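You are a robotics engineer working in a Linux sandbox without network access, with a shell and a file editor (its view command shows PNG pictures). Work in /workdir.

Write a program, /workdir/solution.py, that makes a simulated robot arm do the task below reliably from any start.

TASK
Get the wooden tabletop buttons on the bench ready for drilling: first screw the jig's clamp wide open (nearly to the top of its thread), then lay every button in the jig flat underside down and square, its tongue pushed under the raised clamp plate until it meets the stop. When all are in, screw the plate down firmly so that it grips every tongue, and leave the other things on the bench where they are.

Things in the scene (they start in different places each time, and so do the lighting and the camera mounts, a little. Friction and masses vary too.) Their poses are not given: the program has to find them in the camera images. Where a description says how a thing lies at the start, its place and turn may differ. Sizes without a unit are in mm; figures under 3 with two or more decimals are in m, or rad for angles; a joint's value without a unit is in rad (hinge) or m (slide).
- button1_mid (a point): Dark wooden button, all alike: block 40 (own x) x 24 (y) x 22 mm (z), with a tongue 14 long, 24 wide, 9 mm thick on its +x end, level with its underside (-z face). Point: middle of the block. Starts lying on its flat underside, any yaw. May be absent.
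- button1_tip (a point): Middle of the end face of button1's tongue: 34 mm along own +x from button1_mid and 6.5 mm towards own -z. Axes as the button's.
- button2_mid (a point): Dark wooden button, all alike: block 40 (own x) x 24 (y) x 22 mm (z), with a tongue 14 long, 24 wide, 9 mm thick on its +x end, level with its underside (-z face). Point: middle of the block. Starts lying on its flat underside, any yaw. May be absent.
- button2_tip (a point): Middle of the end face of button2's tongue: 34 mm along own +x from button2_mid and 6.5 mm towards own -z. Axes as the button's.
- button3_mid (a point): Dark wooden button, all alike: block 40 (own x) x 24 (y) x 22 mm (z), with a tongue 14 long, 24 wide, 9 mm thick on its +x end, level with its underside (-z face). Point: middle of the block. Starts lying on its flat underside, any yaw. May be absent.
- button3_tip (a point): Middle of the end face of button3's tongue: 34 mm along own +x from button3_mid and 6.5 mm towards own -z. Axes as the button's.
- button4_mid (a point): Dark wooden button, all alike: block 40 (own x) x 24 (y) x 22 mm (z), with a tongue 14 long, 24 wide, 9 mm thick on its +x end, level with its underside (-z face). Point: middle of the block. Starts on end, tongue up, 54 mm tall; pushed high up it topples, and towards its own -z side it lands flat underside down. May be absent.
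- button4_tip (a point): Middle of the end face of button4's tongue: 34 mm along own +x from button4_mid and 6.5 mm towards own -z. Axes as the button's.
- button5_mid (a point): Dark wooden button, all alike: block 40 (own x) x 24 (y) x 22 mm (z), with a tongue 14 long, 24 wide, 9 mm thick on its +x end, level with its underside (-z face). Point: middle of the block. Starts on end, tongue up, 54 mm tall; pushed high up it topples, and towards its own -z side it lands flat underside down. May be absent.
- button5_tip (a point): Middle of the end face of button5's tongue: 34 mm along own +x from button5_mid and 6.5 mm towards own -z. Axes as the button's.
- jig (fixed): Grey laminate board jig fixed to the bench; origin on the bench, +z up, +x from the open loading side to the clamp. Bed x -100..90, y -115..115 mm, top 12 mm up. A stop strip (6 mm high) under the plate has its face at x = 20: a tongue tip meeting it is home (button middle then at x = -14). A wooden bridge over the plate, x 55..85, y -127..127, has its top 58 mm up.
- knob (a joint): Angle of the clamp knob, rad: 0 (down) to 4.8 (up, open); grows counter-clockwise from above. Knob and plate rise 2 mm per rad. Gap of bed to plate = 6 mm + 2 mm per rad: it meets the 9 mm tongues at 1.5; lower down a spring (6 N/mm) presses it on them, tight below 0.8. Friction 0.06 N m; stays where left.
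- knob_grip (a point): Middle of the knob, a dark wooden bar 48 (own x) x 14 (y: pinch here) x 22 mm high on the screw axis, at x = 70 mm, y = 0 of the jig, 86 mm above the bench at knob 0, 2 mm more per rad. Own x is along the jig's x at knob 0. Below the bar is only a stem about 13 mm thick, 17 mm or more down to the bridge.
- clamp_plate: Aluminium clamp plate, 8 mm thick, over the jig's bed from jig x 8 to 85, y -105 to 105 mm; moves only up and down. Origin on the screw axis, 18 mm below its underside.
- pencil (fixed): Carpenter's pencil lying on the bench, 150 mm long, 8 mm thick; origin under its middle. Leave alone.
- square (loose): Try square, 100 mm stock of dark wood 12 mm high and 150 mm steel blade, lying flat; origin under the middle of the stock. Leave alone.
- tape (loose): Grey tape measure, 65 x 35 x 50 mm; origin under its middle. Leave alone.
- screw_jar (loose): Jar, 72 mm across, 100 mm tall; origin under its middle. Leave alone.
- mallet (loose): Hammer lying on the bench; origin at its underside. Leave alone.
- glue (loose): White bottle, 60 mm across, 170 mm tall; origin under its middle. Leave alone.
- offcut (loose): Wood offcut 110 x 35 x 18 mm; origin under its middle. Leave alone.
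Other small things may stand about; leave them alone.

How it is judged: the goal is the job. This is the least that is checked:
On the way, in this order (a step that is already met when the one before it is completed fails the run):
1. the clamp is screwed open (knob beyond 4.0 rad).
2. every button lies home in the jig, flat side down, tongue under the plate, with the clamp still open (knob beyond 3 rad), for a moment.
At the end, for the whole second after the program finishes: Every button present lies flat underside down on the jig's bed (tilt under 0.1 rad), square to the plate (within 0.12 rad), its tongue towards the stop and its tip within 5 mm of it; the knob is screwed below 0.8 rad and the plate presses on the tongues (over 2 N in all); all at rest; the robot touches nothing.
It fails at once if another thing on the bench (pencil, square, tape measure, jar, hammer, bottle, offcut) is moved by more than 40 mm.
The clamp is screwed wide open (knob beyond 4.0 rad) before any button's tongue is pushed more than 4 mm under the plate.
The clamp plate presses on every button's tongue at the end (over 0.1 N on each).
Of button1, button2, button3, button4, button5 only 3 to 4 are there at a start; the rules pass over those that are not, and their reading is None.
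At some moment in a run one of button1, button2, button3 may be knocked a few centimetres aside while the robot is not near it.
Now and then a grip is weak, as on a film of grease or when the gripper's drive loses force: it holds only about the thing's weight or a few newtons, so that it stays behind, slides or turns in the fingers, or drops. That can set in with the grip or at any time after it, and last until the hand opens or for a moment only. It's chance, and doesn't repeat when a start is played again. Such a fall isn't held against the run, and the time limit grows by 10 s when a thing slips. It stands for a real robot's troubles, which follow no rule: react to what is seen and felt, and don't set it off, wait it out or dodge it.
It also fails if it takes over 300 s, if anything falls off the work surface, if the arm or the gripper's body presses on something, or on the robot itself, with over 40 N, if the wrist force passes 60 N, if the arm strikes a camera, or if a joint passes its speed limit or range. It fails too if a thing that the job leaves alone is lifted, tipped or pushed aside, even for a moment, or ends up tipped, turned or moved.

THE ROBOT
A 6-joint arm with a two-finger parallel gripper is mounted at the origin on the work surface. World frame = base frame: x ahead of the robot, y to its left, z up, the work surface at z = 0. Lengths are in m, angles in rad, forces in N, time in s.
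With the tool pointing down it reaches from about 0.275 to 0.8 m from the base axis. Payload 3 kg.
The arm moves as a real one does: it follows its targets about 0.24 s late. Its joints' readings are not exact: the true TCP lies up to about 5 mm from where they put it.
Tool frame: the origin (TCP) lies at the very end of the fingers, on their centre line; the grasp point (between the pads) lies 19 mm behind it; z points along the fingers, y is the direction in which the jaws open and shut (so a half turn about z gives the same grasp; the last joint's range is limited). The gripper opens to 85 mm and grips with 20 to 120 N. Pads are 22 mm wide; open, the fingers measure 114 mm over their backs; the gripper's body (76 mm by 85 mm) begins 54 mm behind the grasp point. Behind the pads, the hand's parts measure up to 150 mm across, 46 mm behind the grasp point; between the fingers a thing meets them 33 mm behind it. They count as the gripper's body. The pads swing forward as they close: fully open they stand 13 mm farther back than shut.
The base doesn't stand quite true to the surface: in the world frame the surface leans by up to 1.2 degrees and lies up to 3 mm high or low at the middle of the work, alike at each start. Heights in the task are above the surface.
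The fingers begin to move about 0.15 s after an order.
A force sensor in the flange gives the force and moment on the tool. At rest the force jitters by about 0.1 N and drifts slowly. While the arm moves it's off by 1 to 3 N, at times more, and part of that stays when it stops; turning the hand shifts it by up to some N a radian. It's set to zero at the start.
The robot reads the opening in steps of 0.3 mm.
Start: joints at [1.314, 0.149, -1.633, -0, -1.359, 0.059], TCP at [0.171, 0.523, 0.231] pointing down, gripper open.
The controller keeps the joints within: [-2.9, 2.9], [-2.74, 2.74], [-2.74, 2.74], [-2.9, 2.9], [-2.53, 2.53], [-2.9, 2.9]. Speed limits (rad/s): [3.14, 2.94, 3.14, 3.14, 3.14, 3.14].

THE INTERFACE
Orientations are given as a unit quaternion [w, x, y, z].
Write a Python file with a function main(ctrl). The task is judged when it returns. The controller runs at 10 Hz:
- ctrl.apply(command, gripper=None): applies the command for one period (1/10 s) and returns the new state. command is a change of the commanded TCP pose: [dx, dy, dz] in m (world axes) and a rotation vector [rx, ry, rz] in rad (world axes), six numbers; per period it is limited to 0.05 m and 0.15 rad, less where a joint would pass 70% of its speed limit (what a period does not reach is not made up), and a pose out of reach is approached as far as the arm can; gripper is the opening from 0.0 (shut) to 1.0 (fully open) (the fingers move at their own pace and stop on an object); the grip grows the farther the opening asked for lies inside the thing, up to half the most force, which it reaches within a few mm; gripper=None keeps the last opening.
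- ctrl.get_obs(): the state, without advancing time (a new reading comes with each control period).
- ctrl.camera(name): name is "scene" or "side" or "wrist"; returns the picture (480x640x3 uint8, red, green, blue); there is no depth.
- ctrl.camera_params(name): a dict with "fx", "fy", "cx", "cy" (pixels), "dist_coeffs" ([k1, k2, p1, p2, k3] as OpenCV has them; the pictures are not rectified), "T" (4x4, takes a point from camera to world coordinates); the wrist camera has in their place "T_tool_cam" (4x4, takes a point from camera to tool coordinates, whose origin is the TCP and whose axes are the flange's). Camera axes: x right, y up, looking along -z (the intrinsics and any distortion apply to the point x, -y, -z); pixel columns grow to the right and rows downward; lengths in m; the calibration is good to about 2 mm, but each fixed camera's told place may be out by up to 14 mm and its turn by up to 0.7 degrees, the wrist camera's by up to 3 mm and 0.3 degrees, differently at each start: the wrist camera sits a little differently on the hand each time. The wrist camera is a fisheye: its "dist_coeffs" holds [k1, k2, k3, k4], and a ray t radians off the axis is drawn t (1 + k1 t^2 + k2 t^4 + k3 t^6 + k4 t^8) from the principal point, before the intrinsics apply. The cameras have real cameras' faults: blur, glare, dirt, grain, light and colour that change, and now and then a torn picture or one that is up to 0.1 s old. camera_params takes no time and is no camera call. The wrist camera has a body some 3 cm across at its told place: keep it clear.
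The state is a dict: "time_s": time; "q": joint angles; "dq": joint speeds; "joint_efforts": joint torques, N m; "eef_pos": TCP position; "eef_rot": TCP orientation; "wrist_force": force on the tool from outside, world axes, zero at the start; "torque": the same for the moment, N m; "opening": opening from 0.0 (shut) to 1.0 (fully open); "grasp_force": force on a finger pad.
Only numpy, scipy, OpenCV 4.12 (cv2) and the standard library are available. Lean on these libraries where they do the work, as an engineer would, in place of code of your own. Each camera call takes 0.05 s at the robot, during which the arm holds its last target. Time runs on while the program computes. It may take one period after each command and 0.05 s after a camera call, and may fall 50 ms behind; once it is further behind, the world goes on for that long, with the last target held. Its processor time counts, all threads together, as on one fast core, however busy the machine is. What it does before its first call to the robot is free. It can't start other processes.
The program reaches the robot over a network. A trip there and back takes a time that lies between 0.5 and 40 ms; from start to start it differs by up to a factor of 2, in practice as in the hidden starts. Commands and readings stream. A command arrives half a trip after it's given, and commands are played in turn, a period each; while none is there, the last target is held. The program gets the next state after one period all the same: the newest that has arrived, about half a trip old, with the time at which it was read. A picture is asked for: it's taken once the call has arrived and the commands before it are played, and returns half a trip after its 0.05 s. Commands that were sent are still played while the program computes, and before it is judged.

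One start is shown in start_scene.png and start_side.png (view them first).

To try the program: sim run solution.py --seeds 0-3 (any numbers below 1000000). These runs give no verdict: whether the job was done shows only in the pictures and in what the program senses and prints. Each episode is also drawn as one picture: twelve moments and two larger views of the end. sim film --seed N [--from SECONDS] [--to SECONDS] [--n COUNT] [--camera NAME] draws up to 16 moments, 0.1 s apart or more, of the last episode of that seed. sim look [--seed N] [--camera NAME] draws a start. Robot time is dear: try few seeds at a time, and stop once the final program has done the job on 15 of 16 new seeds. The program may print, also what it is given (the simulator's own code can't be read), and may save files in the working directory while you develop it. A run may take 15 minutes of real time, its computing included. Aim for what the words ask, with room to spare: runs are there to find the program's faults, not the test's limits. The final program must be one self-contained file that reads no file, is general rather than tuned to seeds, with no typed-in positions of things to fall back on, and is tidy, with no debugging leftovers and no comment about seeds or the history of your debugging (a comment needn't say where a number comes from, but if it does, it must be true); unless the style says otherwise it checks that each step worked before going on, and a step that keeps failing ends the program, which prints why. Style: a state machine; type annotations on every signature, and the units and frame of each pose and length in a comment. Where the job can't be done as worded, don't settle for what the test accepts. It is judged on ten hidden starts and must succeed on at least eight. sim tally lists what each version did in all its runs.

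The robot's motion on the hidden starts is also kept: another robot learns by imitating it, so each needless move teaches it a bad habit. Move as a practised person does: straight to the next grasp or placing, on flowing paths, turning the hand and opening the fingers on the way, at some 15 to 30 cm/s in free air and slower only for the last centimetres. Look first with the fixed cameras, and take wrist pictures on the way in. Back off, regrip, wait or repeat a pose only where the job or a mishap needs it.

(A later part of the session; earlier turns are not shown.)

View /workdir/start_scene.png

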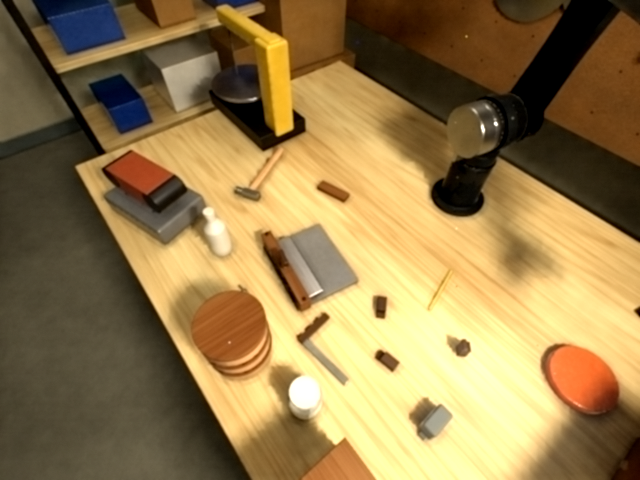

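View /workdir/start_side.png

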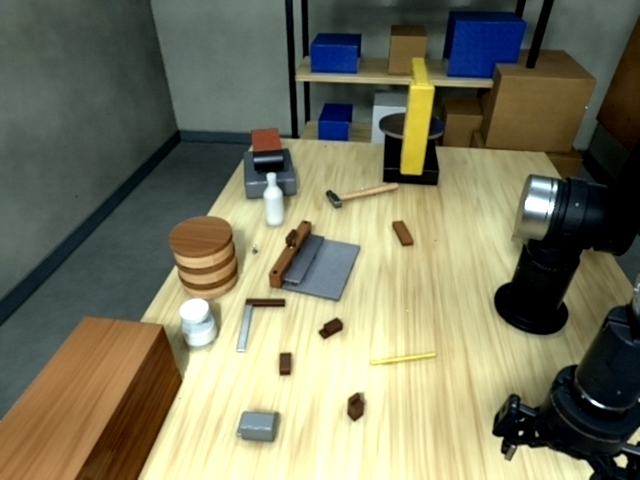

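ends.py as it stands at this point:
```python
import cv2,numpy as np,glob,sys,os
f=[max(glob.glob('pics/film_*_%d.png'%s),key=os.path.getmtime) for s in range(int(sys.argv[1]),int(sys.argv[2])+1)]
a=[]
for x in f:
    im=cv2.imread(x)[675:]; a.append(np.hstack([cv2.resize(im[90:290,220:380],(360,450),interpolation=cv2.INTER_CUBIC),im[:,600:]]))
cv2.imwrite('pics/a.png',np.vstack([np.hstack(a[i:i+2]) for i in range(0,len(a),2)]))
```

Call bash:
```json
{"restart": true}
```

```bash
cd /workdir; cp solution.py final.py; python3 -m py_compile solution.py && echo compiles; grep -nEi "DBG|seed|pickle|open\(|LOG\.|/workdir" solution.py; timeout 330 sim run solution.py --seeds 940-945 > last.txt; grep -v drawn last.txt; timeout 20 python3 ends.py 940 945
```

View /workdir/pics/a.png

```text
compiles
seed 940: ran (55.45 s, 2.34 s of it while the program computed)
  peaks (forces smoothed over 0.04 s; joint_speed as a share of its limit): {'wrist_N': 29.05, 'joint_speed': 0.42}
  printed:
    Done: all buttons lie home and the clamp is tight.
seed 941: ran (56.97 s, 1.48 s of it while the program computed)
  peaks (forces smoothed over 0.04 s; joint_speed as a share of its limit): {'wrist_N': 22.08, 'joint_speed': 0.54}
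  printed:
    Done: all buttons lie home and the clamp is tight.
seed 942: ran (53.96 s, 1.62 s of it while the program computed)
  peaks (forces smoothed over 0.04 s; joint_speed as a share of its limit): {'wrist_N': 22.5, 'joint_speed': 0.55}
  printed:
    Done: all buttons lie home and the clamp is tight.
seed 943: ran (92.77 s, 3.55 s of it while the program computed)
  peaks (forces smoothed over 0.04 s; joint_speed as a share of its limit): {'wrist_N': 43.64, 'joint_speed': 0.57}
  printed:
    The thing at [0.57 0.42] m is not taken for a button.
    A loaded button is not seen to lie home.
    RESEAT: something is in the way
    RECOVER: the hand met something
    Done: all buttons lie home and the clamp is tight.
seed 944: ran (81.85 s, 2.52 s of it while the program computed)
  peaks (forces smoothed over 0.04 s; joint_speed as a share of its limit): {'wrist_N': 30.68, 'joint_speed': 0.55}
  printed:
    Done: all buttons lie home and the clamp is tight.
seed 945: ran (107.86 s, 4.0 s of it while the program computed)
  peaks (forces smoothed over 0.04 s; joint_speed as a share of its limit): {'wrist_N': 25.12, 'joint_speed': 0.51}
  printed:
    A loaded button is not seen to lie home.
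    A button has met the plate with its back end; turning it round.
    A loaded button is not seen to lie home.
    Done: all buttons lie home and the clamp is tight.
6 run
```

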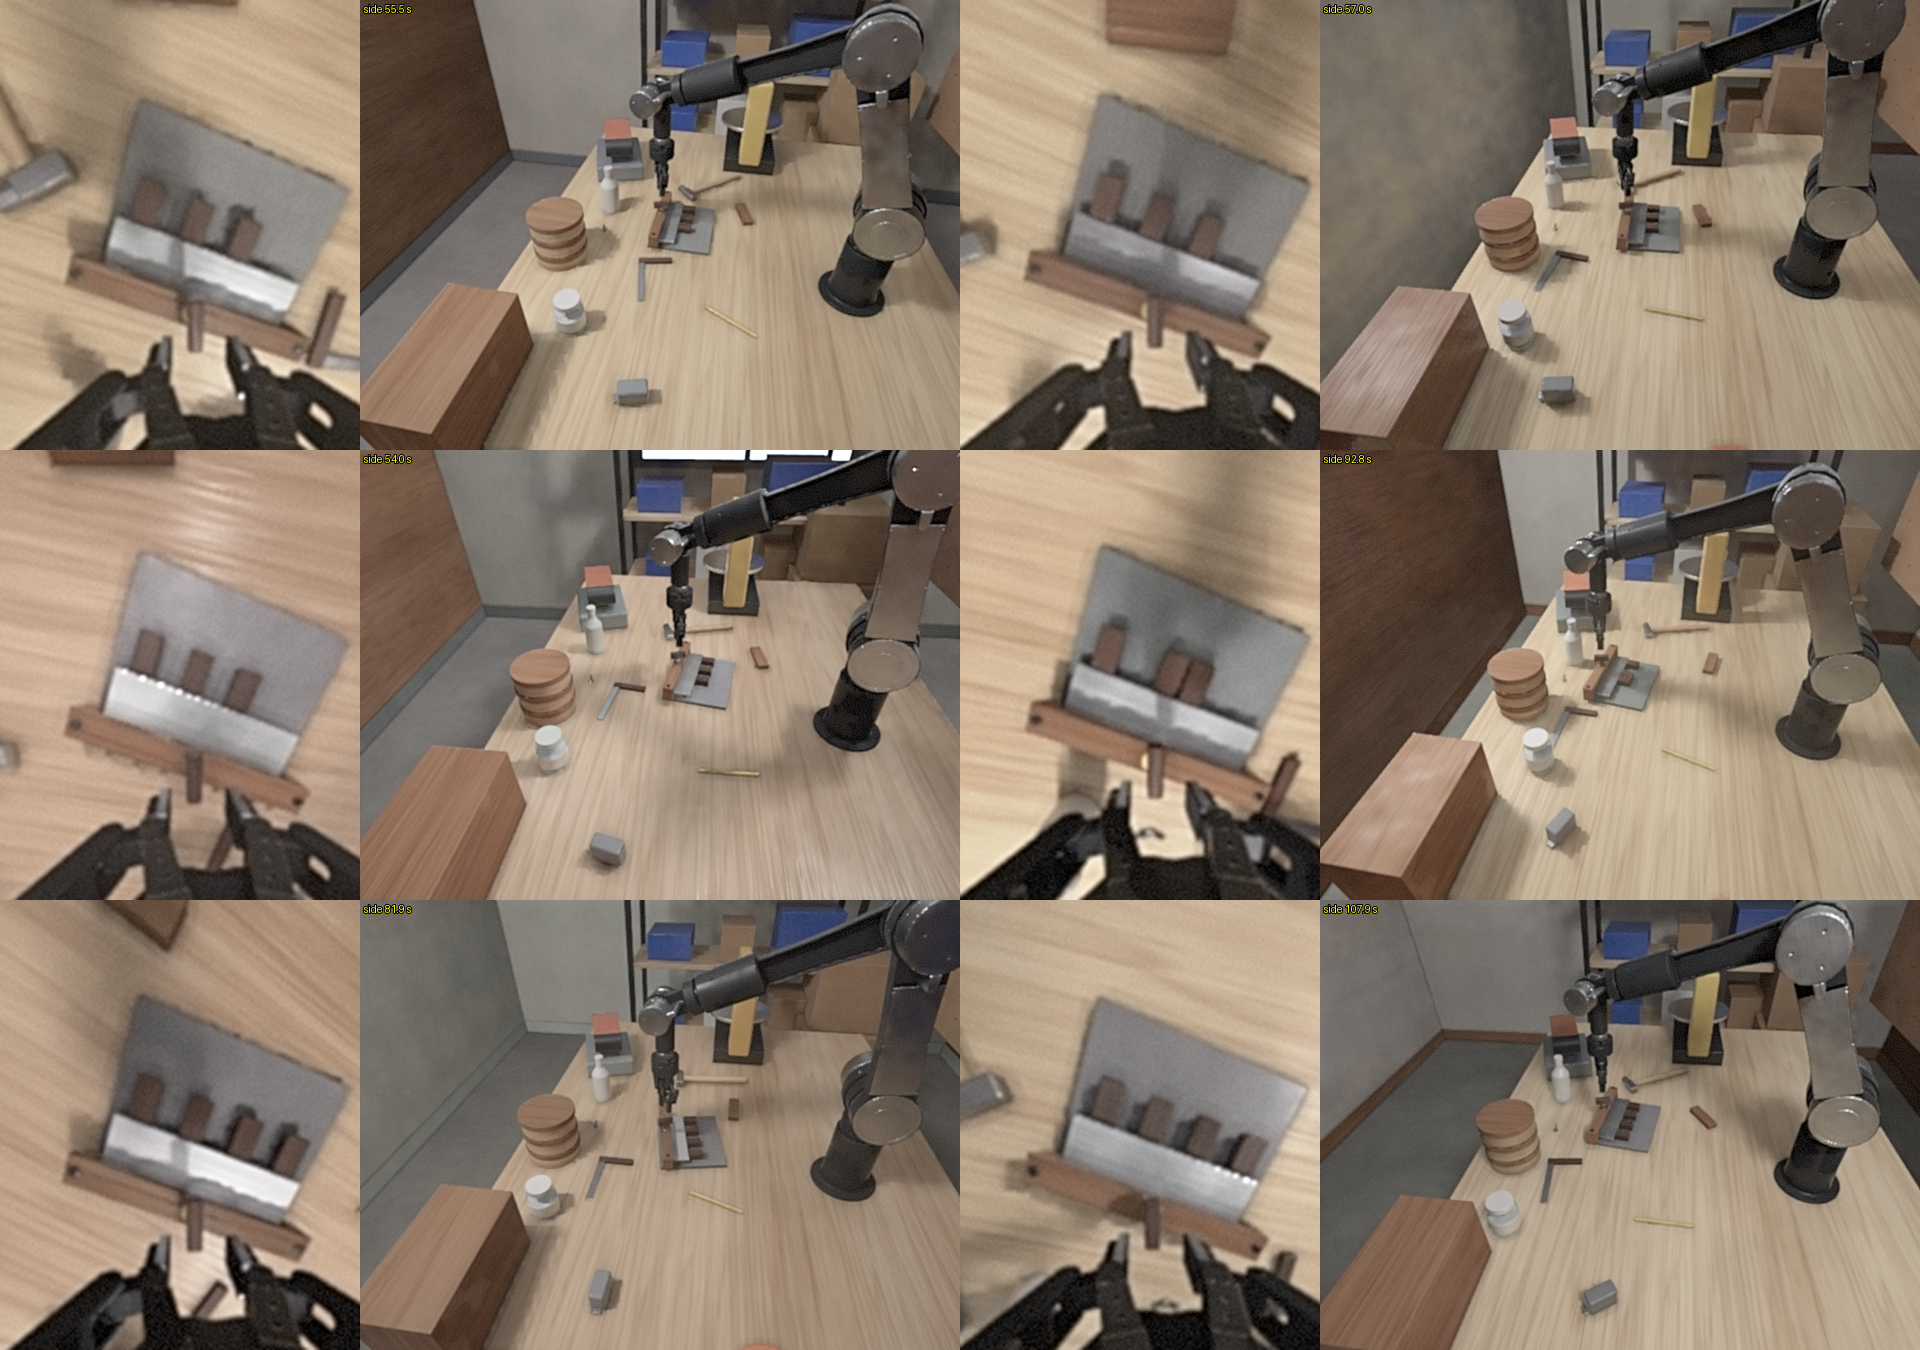

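```bash
cd /workdir; cmp solution.py final.py && echo unchanged; left=$(( $(date -d 11:32:00 +%s) - $(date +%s) )); echo "left $left"; if [ $left -gt 400 ]; then timeout $left sim run solution.py --seeds 946-955 > last2.txt; grep -v drawn last2.txt; python3 ends.py 946 949 && cp pics/a.png pics/b.png; python3 ends.py 950 955; fi; timeout 15 sim tally | tail -3
```

```text
unchanged
left 505
seed 946: ran (65.98 s, 2.95 s of it while the program computed)
  peaks (forces smoothed over 0.04 s; joint_speed as a share of its limit): {'wrist_N': 29.92, 'joint_speed': 0.52}
  printed:
    Done: all buttons lie home and the clamp is tight.
seed 947: ran (74.53 s, 2.92 s of it while the program computed)
  peaks (forces smoothed over 0.04 s; joint_speed as a share of its limit): {'wrist_N': 22.71, 'joint_speed': 0.42}
  printed:
    Done: all buttons lie home and the clamp is tight.
seed 948: ran (64.48 s, 5.87 s of it while the program computed)
  peaks (forces smoothed over 0.04 s; joint_speed as a share of its limit): {'wrist_N': 29.28, 'joint_speed': 0.52}
  printed:
    A loaded button is not seen to lie home.
    A loaded button is not seen to lie home.
    Done: all buttons lie home and the clamp is tight.
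seed 949: ran (60.48 s, 1.79 s of it while the program computed)
  peaks (forces smoothed over 0.04 s; joint_speed as a share of its limit): {'wrist_N': 26.82, 'joint_speed': 0.49}
  printed:
    Done: all buttons lie home and the clamp is tight.
seed 950: ran (57.08 s, 1.88 s of it while the program computed)
  peaks (forces smoothed over 0.04 s; joint_speed as a share of its limit): {'wrist_N': 21.71, 'joint_speed': 0.54}
  printed:
    Done: all buttons lie home and the clamp is tight.
seed 951: ran (69.43 s, 2.68 s of it while the program computed)
  peaks (forces smoothed over 0.04 s; joint_speed as a share of its limit): {'wrist_N': 29.27, 'joint_speed': 0.52}
  printed:
    The thing at [0.54 0.46] m is not taken for a button.
    Done: all buttons lie home and the clamp is tight.
seed 952: ran (51.63 s, 1.41 s of it while the program computed)
  peaks (forces smoothed over 0.04 s; joint_speed as a share of its limit): {'wrist_N': 19.19, 'joint_speed': 0.42}
  printed:
    Done: all buttons lie home and the clamp is tight.
seed 953: ran (63.72 s, 1.97 s of it while the program computed)
  peaks (forces smoothed over 0.04 s; joint_speed as a share of its limit): {'wrist_N': 24.78, 'joint_speed': 0.42}
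  printed:
    Done: all buttons lie home and the clamp is tight.
seed 954: ran (74.13 s, 2.73 s of it while the program computed)
  peaks (forces smoothed over 0.04 s; joint_speed as a share of its limit): {'wrist_N': 22.48, 'joint_speed': 0.54}
  printed:
    Done: all buttons lie home and the clamp is tight.
seed 955: ran (74.54 s, 1.99 s of it while the program computed)
  peaks (forces smoothed over 0.04 s; joint_speed as a share of its limit): {'wrist_N': 30.42, 'joint_speed': 0.51}
  printed:
    Done: all buttons lie home and the clamp is tight.
10 run
version 50, dbg.py: 2 runs, on seeds 919,935; peak wrist force 22 N, highest fall 4 mm, largest shift of a thing to be left alone 0 mm
version 51, solution.py: 6 runs, on seeds 930-935; peak wrist force 36 N, highest fall 4 mm, largest shift of a thing to be left alone 0 mm
version 52, solution.py as it stands: 17 runs, on seeds 935,940-955; peak wrist force 44 N, highest fall 4 mm, largest shift of a thing to be left alone 0 mm
```

View /workdir/pics/b.png

View /workdir/pics/a.png

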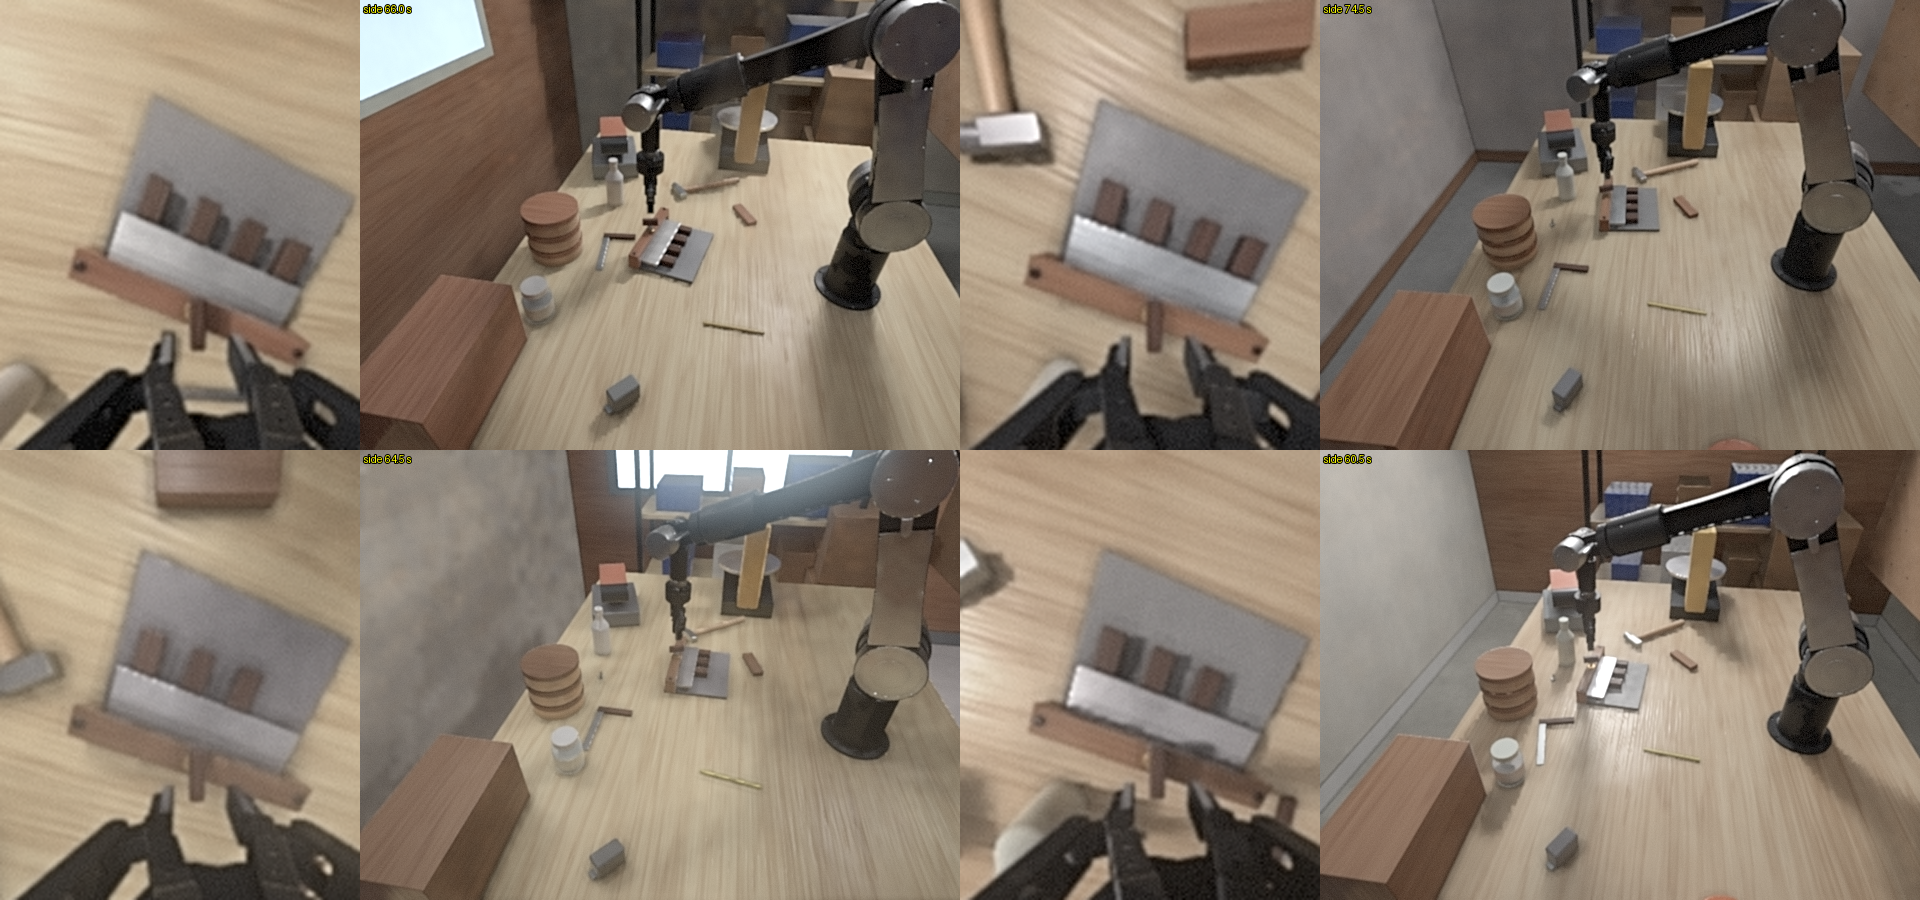

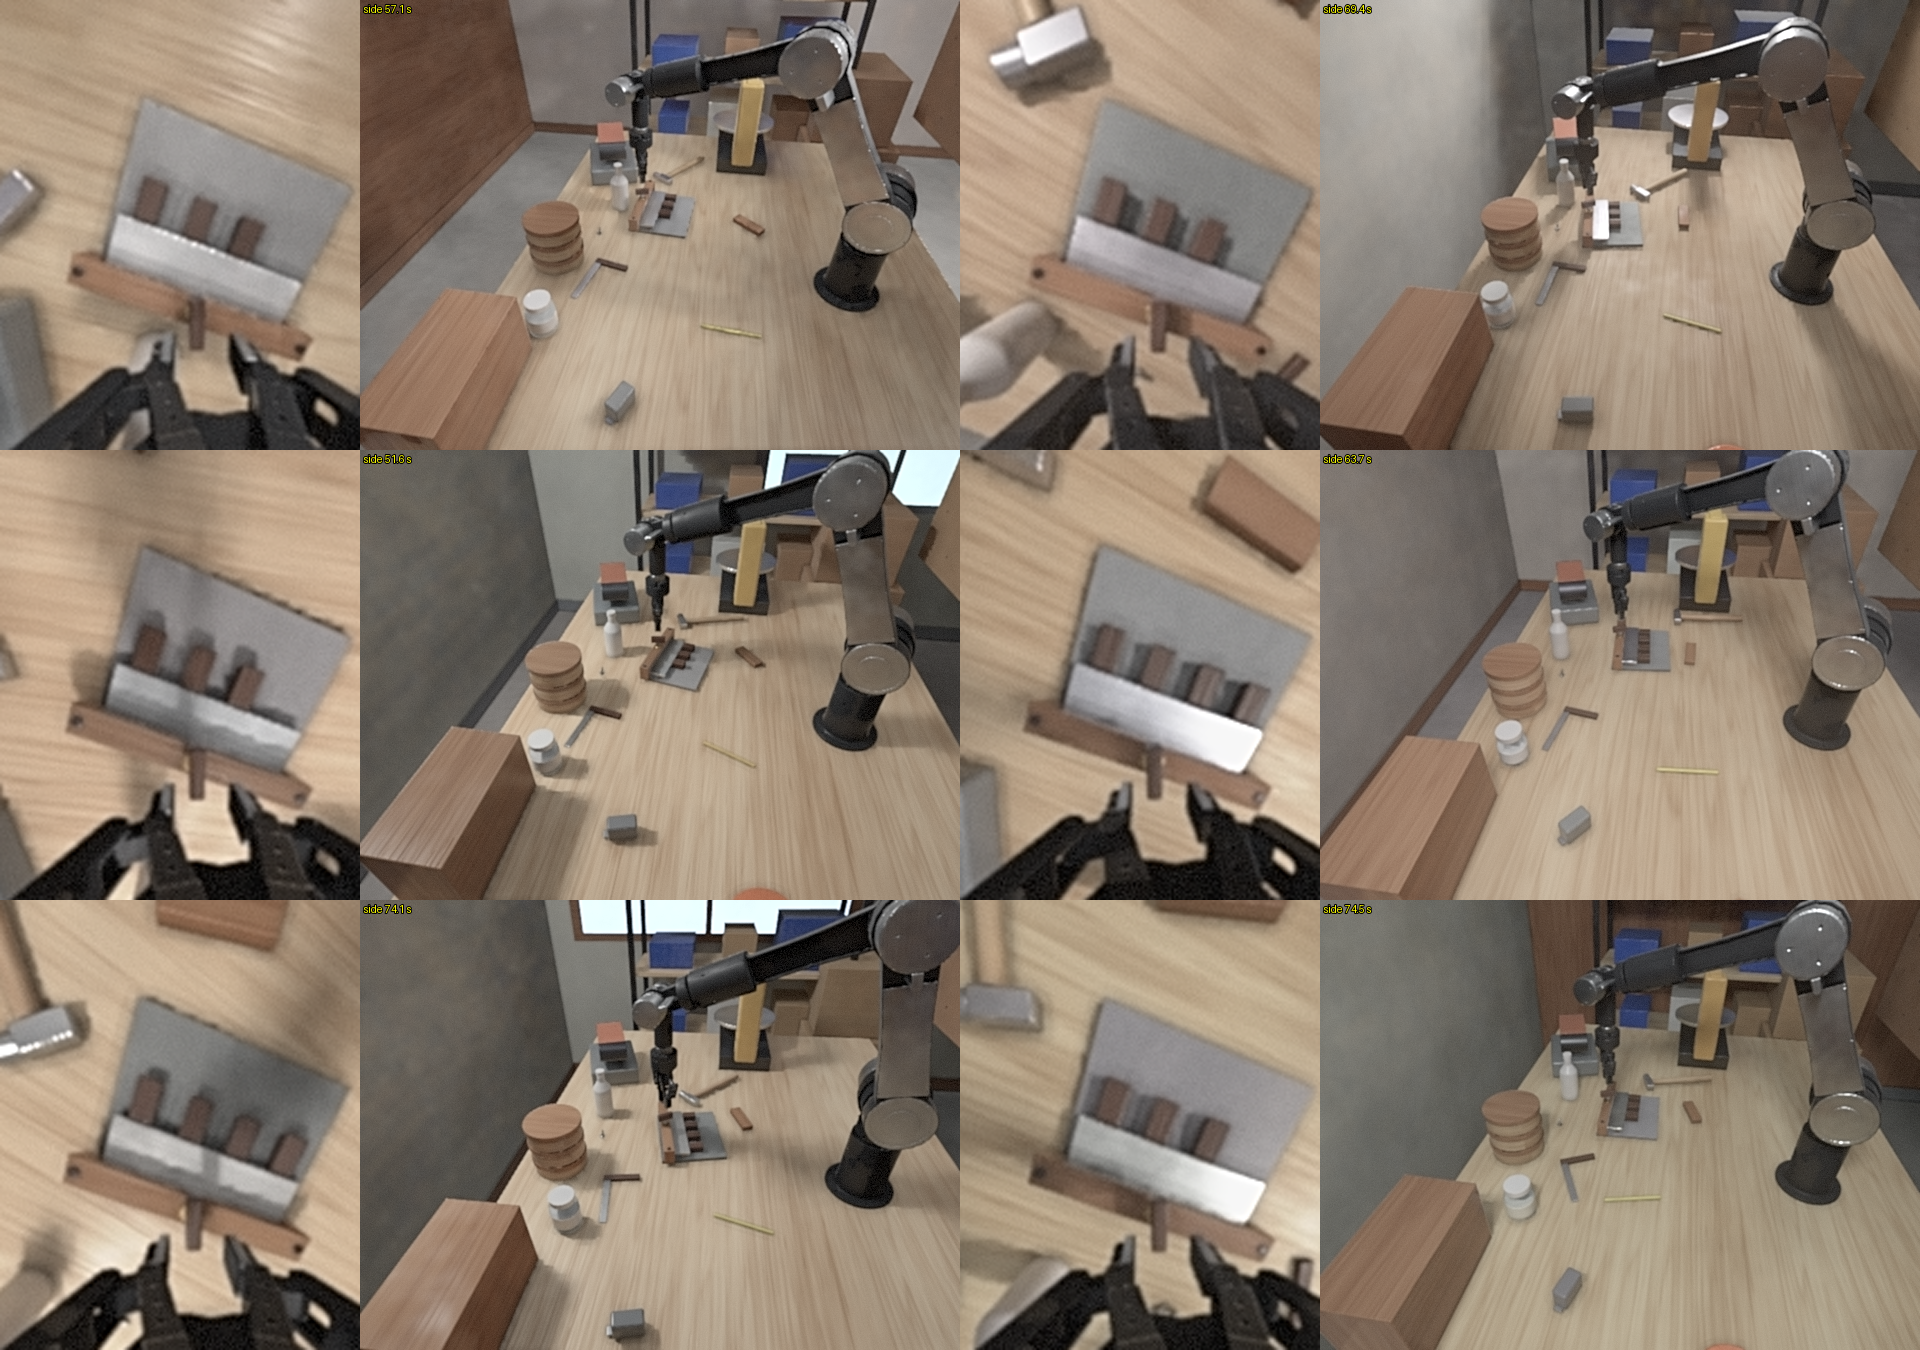

